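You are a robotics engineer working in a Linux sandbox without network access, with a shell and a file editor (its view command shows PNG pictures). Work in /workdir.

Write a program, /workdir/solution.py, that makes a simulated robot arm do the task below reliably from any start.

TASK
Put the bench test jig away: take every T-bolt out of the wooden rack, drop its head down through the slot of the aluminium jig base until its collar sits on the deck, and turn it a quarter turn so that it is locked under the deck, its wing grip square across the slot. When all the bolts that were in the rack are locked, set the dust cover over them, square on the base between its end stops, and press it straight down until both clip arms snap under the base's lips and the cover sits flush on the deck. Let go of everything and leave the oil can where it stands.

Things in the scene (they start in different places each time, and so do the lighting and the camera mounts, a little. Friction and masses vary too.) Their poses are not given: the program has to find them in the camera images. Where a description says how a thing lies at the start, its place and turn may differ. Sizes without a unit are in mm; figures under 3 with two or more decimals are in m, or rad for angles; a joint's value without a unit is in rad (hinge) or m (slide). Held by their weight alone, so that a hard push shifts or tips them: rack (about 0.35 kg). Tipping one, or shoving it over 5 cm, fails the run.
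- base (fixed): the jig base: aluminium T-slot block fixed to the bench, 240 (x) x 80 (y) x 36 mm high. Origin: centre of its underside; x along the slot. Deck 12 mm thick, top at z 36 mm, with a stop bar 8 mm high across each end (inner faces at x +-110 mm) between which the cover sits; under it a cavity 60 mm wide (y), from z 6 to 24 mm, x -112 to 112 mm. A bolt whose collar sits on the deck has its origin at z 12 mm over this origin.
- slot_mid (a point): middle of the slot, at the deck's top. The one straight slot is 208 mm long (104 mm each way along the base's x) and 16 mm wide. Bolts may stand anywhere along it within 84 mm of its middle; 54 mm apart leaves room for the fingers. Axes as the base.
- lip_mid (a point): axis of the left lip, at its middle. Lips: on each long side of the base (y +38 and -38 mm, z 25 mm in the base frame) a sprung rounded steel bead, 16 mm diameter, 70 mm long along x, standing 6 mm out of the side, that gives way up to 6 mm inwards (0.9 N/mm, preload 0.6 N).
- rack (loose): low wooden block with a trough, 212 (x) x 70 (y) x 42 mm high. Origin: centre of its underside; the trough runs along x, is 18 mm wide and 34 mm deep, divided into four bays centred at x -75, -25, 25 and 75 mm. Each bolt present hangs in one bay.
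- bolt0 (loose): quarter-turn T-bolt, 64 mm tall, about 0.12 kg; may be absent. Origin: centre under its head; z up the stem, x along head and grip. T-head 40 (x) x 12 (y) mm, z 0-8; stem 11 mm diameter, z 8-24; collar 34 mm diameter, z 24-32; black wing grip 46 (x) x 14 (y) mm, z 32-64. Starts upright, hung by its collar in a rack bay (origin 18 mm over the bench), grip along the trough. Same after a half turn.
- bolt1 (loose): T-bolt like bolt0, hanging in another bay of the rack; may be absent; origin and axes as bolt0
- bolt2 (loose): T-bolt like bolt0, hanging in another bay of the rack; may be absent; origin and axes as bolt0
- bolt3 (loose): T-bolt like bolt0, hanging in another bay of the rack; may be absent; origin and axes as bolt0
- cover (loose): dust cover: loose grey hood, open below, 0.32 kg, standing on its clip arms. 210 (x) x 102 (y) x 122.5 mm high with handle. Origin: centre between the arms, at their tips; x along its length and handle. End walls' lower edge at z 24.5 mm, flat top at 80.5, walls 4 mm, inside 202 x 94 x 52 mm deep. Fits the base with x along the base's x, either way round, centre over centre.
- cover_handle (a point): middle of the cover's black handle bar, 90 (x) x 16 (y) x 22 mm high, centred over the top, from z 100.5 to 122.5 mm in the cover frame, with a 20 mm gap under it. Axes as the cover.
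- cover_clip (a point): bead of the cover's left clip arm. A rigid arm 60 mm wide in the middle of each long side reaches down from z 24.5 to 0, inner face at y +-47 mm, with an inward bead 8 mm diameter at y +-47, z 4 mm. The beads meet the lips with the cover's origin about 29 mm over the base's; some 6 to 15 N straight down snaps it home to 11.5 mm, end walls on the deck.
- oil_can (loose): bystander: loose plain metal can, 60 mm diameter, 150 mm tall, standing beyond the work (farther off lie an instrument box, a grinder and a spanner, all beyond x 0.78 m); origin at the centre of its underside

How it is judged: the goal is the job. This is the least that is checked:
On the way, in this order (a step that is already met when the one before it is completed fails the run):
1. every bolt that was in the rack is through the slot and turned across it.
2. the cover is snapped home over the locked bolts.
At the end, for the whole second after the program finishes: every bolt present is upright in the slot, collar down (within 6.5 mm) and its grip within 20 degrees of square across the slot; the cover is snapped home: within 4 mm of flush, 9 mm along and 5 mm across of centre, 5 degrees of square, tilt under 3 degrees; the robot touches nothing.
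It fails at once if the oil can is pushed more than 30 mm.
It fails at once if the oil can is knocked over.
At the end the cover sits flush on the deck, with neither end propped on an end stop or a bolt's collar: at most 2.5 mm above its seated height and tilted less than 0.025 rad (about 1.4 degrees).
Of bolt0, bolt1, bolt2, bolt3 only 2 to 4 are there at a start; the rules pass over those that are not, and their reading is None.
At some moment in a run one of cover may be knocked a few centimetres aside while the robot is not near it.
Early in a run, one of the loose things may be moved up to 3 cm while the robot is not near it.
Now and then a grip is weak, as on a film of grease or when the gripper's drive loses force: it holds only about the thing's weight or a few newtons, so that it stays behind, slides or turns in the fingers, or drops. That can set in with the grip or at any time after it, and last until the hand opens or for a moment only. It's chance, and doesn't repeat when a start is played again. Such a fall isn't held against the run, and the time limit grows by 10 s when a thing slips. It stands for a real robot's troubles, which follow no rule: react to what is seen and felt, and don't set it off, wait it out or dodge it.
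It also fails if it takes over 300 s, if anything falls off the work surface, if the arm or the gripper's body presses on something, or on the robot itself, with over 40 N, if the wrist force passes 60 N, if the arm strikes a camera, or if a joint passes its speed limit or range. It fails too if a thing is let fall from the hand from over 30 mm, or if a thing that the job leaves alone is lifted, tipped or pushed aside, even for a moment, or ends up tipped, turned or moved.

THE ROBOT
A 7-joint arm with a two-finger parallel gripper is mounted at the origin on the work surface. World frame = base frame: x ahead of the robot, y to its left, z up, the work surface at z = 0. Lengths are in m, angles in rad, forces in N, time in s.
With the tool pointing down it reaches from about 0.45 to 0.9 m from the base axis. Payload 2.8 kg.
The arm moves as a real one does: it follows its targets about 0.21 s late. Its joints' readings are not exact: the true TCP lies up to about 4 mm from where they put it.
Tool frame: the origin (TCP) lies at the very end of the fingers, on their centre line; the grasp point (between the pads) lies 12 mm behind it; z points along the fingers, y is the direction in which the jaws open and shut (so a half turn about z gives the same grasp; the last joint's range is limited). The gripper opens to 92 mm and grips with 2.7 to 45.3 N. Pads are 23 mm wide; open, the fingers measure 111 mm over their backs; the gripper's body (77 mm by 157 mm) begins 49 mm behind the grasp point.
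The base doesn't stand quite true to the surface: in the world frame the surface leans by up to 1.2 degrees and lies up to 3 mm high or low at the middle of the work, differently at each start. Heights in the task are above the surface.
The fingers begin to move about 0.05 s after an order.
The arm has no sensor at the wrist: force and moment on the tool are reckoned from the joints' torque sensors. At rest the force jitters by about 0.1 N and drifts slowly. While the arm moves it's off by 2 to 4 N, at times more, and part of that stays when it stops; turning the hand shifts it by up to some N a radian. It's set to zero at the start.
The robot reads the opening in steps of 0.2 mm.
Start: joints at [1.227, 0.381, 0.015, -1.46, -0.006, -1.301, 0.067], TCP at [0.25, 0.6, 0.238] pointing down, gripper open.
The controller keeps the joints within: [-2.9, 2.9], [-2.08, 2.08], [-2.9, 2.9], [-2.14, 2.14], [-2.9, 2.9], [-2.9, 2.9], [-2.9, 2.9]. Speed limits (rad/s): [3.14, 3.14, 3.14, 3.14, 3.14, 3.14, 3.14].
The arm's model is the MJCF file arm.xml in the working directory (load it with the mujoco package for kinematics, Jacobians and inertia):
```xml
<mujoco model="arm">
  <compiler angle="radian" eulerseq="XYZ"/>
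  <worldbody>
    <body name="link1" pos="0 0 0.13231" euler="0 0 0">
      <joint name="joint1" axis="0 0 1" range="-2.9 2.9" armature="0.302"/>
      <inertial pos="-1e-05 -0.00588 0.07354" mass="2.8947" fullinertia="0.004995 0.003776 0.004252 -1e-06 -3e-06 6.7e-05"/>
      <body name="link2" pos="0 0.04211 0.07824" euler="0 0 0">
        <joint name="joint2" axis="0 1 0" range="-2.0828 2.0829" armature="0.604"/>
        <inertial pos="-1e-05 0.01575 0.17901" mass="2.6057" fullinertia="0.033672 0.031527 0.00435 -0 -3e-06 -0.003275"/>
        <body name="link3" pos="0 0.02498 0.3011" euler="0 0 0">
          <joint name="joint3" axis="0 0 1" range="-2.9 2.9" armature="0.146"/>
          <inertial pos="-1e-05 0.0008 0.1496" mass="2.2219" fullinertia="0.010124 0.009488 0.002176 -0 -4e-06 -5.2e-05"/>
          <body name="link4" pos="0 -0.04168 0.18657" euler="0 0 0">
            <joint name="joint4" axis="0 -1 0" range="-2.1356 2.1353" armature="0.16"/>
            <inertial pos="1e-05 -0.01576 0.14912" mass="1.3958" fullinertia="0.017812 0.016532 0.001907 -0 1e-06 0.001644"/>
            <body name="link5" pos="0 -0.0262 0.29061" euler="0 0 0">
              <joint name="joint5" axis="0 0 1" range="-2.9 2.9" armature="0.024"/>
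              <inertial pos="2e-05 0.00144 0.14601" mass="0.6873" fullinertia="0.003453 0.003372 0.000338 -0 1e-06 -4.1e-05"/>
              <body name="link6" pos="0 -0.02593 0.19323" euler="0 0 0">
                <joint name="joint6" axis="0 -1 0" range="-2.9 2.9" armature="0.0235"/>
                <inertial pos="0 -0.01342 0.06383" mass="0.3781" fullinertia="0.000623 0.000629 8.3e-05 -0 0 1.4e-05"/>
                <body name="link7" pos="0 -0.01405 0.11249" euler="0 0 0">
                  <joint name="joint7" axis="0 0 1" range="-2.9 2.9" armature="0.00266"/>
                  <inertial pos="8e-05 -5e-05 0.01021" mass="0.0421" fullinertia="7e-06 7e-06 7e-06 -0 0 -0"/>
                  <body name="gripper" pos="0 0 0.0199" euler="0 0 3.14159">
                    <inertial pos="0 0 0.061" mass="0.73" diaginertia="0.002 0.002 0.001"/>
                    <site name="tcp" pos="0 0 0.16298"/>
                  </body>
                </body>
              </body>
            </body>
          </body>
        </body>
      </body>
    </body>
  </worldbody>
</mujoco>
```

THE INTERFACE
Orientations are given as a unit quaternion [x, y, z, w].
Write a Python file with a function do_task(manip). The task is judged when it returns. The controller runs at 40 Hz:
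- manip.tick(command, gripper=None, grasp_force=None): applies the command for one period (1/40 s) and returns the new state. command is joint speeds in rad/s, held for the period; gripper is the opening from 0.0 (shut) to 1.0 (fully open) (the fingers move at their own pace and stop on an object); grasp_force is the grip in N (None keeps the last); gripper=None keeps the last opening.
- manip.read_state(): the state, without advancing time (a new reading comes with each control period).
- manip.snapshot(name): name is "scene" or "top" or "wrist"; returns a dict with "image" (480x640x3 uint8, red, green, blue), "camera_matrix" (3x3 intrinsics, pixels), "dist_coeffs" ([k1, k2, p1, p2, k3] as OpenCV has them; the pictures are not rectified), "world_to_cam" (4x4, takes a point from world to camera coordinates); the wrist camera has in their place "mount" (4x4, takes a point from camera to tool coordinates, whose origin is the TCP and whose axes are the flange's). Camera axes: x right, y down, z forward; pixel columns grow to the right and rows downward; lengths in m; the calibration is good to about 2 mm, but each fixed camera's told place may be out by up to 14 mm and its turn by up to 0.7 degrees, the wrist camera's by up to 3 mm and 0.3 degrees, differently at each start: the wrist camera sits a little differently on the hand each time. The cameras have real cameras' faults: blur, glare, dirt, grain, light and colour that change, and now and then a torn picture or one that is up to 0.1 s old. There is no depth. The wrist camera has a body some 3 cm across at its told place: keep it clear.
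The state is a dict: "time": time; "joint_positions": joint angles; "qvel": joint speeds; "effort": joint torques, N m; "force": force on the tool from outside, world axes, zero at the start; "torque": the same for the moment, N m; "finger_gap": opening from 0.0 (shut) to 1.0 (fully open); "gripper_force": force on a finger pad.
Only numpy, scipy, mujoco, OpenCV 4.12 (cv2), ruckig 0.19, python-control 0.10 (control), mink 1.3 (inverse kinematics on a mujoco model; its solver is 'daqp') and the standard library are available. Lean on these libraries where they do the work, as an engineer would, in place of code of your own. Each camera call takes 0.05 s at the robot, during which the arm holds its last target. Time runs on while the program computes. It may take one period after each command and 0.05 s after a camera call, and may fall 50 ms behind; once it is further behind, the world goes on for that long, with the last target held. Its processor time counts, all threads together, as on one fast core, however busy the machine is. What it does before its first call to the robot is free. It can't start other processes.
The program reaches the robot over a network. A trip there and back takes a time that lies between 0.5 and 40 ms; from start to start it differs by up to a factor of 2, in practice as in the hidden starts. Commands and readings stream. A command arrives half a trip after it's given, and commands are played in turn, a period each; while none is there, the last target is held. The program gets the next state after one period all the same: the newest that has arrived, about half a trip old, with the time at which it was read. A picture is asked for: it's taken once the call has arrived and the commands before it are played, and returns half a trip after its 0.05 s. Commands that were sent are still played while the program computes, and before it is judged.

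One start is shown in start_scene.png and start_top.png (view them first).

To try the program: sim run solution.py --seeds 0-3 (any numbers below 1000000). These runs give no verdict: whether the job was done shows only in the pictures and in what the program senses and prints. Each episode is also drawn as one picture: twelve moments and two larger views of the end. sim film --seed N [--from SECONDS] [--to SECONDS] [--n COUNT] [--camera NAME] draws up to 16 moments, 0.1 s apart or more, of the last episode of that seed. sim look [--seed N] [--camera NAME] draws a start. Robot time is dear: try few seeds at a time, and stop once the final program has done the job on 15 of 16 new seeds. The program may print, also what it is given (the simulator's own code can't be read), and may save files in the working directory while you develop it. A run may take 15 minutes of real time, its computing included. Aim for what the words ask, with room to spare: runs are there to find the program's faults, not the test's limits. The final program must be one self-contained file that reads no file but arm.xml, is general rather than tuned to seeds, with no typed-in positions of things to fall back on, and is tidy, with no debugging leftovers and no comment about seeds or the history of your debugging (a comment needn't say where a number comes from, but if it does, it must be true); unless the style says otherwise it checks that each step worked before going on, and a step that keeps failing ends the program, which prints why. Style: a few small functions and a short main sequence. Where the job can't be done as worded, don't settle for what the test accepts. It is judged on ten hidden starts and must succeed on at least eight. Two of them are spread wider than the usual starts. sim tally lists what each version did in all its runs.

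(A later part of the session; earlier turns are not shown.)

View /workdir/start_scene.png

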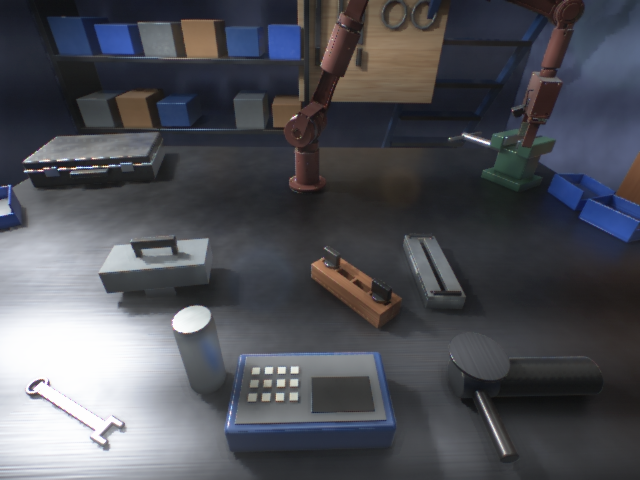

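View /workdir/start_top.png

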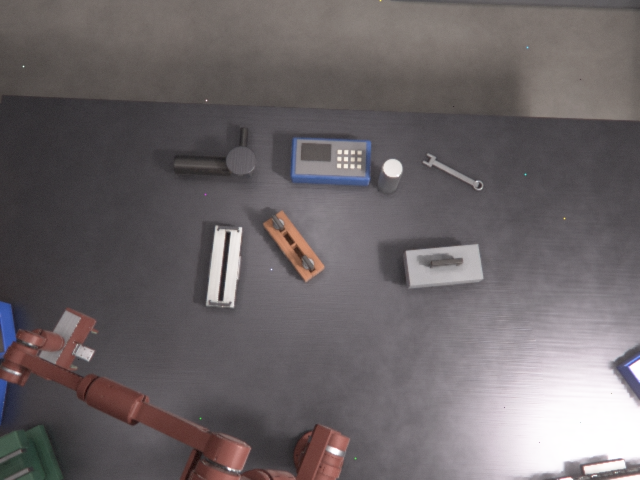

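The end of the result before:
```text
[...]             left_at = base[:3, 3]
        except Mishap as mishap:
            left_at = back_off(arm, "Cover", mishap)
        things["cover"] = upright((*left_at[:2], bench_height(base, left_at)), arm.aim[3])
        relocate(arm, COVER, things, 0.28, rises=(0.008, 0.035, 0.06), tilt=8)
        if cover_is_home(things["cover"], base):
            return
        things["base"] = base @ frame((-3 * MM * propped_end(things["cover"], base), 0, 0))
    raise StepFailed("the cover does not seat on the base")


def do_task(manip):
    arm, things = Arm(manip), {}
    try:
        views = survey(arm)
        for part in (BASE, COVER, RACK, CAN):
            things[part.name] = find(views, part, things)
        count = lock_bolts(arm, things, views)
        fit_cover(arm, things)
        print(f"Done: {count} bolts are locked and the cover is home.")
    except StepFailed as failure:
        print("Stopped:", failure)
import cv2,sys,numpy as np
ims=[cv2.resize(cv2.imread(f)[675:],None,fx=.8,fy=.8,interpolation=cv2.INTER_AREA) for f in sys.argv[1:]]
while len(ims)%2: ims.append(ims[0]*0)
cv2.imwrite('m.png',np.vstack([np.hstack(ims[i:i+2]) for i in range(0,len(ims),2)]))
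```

View /workdir/pics/film_52_109.png

```bash
cd /workdir && cat hooks.py; cat show.py; ls -t data | head; sim tally
```

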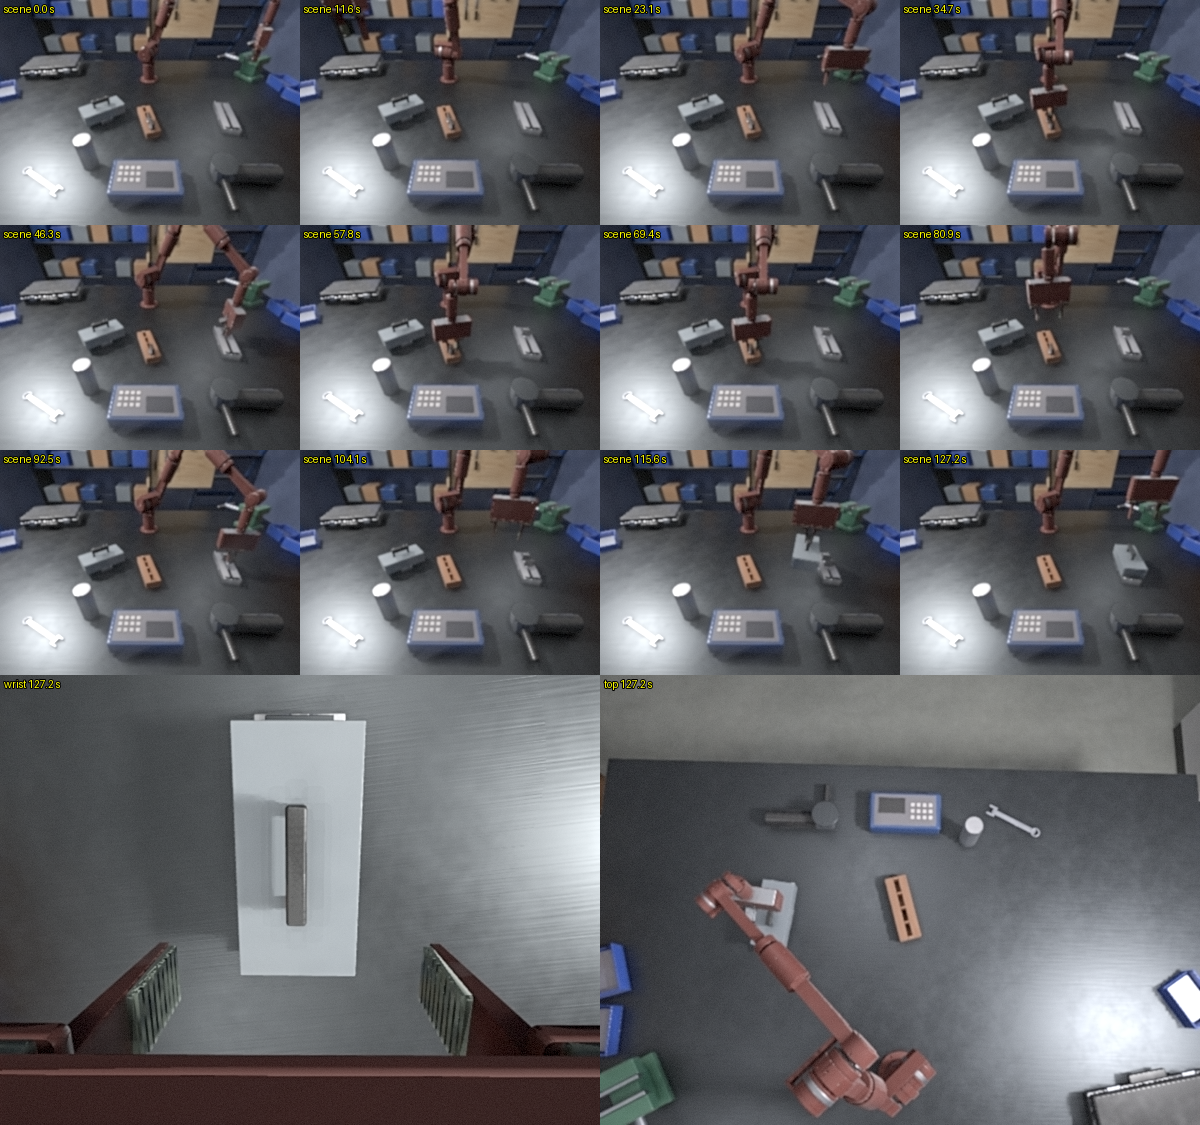

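```text


# ======== development logging
import pickle as _pk, os as _os, time as _tm, traceback as _tb
_L=dict(ticks=[],views=[],fits=[],ev=[]); _A=[None]
def _t(): return _A[0].state['time'] if _A[0] else 0
def _say(*a): _L['ev'].append('%6.1f '%_t()+' '.join(map(str,a)))
def _ps(p):
    return '(%.1f %.1f %.1f | %.1f %.1f yaw %.1f)'%(*(p[:3,3]*1e3),*np.degrees(p[:2,2]),np.degrees(yaw_of(p)))
def _fmt(r):
    if isinstance(r,np.ndarray) and r.shape==(4,4): return _ps(r)
    if isinstance(r,View): return 'view'
    if isinstance(r,Shape): return r.name
    if isinstance(r,(Arm,dict)): return ''
    if isinstance(r,(tuple,list)): return '['+' '.join(map(_fmt,r))+']'
    if isinstance(r,(float,np.floating)): return '%.4f'%r
    if isinstance(r,np.ndarray): return str(r.round(4))
    return str(r)
_step=Arm.step
def _s(self):
    _A[0]=self; _step(self); s=self.state
    _L['ticks'].append(np.r_[s['time'],self.hand()[:3,3],self.tool()[:3,3],s['force'],self.gap(),s['gripper_force'],self.opening,s['joint_positions'],s['torque']])
Arm.step=_s
_mv=make_view
def make_view(*a):
    v=_mv(*a); _L['views'].append((_t(),v)); return v
_fit=fit
def fit(views,part,guess,*a,**k):
    r=_fit(views,part,guess,*a,**k); ids=[i for i,(_,v) in enumerate(_L['views']) if any(v.image is w.image for w in views)]
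    _L['fits'].append((ids,part.name,r[0],r[1])); _say('   fit',part.name,ids,_ps(r[0]),'sup %.2f'%r[1],'d',_ps(np.linalg.inv(guess)@r[0]), ('mount '+_ps(np.linalg.inv(views[0].mount)@r[2])) if k.get('calibrate') else ''); return r
def _wrap(f,n,args=False):
    def g(*a,**k):
        r=f(*a,**k); _say(n,_fmt(a) if args else '','->',_fmt(r)); return r
    return g
for _n in 'search woodiness plan_seats carry grasp insert lock_bolt clear_spot find_stray grasp_fallen handle_fallen cover_is_home inspect_seat'.split()+_EXTRA:
    if _n in globals(): globals()[_n]=_wrap(globals()[_n],_n)
Arm.feel=_wrap(Arm.feel,'feel',True)
_do=do_task
def do_task(m):
    try: _do(m)
    except Exception: print(_tb.format_exc())
    finally:
        _L['views']=[(t,(cv2.imencode('.jpg',v.image.astype(np.uint8),[1,97])[1],np.packbits(v.free),*v[2:])) for t,v in _L['views']]
        n='data/r%s.pkl'%_os.urandom(2).hex(); _pk.dump(_L,open(n,'wb')); print('log',n)
import pickle,sys,cv2,numpy as np,solution as S
from draw import draw
def load(n):
    L=pickle.load(open(f'data/r{n}.pkl','rb'))
    L['V']=[S.View(cv2.imdecode(v[0],1).astype(np.float32),np.unpackbits(v[1]).reshape(480,640),*v[2:]) for t,v in L['views']]
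    L['T']=np.array(L['ticks']); return L
if __name__=='__main__':
    L=load(sys.argv[1]); mode=sys.argv[2]
    parts={p.name:p for p in vars(S).values() if isinstance(p,S.Shape)}
    if mode=='ev': print('\n'.join(L['ev']))
    if mode=='v':
        ids=[int(i) for i in sys.argv[3:]] or range(len(L['V'])); ims=[]
        for i in ids:
            im=draw(S,L['V'][i],[(parts[n],p) for I,n,p,s in L['fits'] if i in I and n in parts]); cv2.putText(im,'%d t=%.1f'%(i,L['views'][i][0]),(10,465),0,.8,(0,255,255),2); ims.append(im)
        c=3 if len(ims)<=12 else 5
        while len(ims)%c: ims.append(ims[0]*0)
        m=np.vstack([np.hstack(ims[i:i+c]) for i in range(0,len(ims),c)])
        cv2.imwrite('m.png',m if c==3 else cv2.resize(m,None,fx=.62,fy=.62,interpolation=cv2.INTER_AREA))
    if mode=='p':
        import matplotlib.pyplot as plt
        T=L['T']
        if len(sys.argv)>3: T=T[(T[:,0]>float(sys.argv[3]))&(T[:,0]<float(sys.argv[4]))]
        f,a=plt.subplots(4,1,figsize=(18,11),sharex=True);t=T[:,0]
        a[0].plot(t,T[:,[3,6]]*1e3);a[1].plot(t,(T[:,4:7]-T[:,1:4])*1e3);a[1].set_ylim(-4,4);a[2].plot(t,T[:,7:10]);a[3].plot(t,T[:,10]*1e3,t,T[:,11])
        [x.grid() for x in a];plt.tight_layout();plt.savefig('m2.png')
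r8bcd.pkl
rc917.pkl
rceb0.pkl
rc9c2.pkl
rc4f1.pkl
r4cc4.pkl
r9724.pkl
r937b.pkl
rff88.pkl
reef7.pkl
versions 1-2: 5 runs
version 3, dev.py: 5 runs, on seeds 1,8-11; peak wrist force 26 N, highest fall 41 mm, largest shift of a thing to be left alone 0 mm
version 4, exp.py: 1 runs, on seeds 0; peak wrist force 3 N, highest fall 74 mm, largest shift of a thing to be left alone 1 mm
version 5, exp.py: 4 runs, on seeds 10-13; peak wrist force 30 N, highest fall 238 mm, largest shift of a thing to be left alone 2 mm
version 6, exp.py: 4 runs, on seeds 12-15; peak wrist force 24 N, highest fall 241 mm, largest shift of a thing to be left alone 3 mm
version 7, dev.py: 8 runs, on seeds 0-7; peak wrist force 29 N, highest fall 0 mm, largest shift of a thing to be left alone 4 mm
version 8, exp1.py: 1 runs, on seeds 15; peak wrist force 27 N, highest fall 85 mm, largest shift of a thing to be left alone 0 mm
version 9, exp2.py: 2 runs, on seeds 16-17; peak wrist force 25 N, highest fall 39 mm, largest shift of a thing to be left alone 2 mm
version 10, exp3.py: 2 runs, on seeds 18-19; peak wrist force 26 N, highest fall 41 mm, largest shift of a thing to be left alone 1 mm
version 11, exp2.py: 2 runs, on seeds 16-17; peak wrist force 26 N, highest fall 96 mm, largest shift of a thing to be left alone 2 mm
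version 12, solution.py: 16 runs, on seeds 100-115; peak wrist force 30 N, highest fall 0 mm, largest shift of a thing to be left alone 5 mm
version 13, dev.py: 1 runs, on seeds 109; peak wrist force 25 N, highest fall 0 mm, largest shift of a thing to be left alone 2 mm
version 14, solution.py as it stands: 1 runs, on seeds 109; peak wrist force 25 N, highest fall 0 mm, largest shift of a thing to be left alone 3 mm
```

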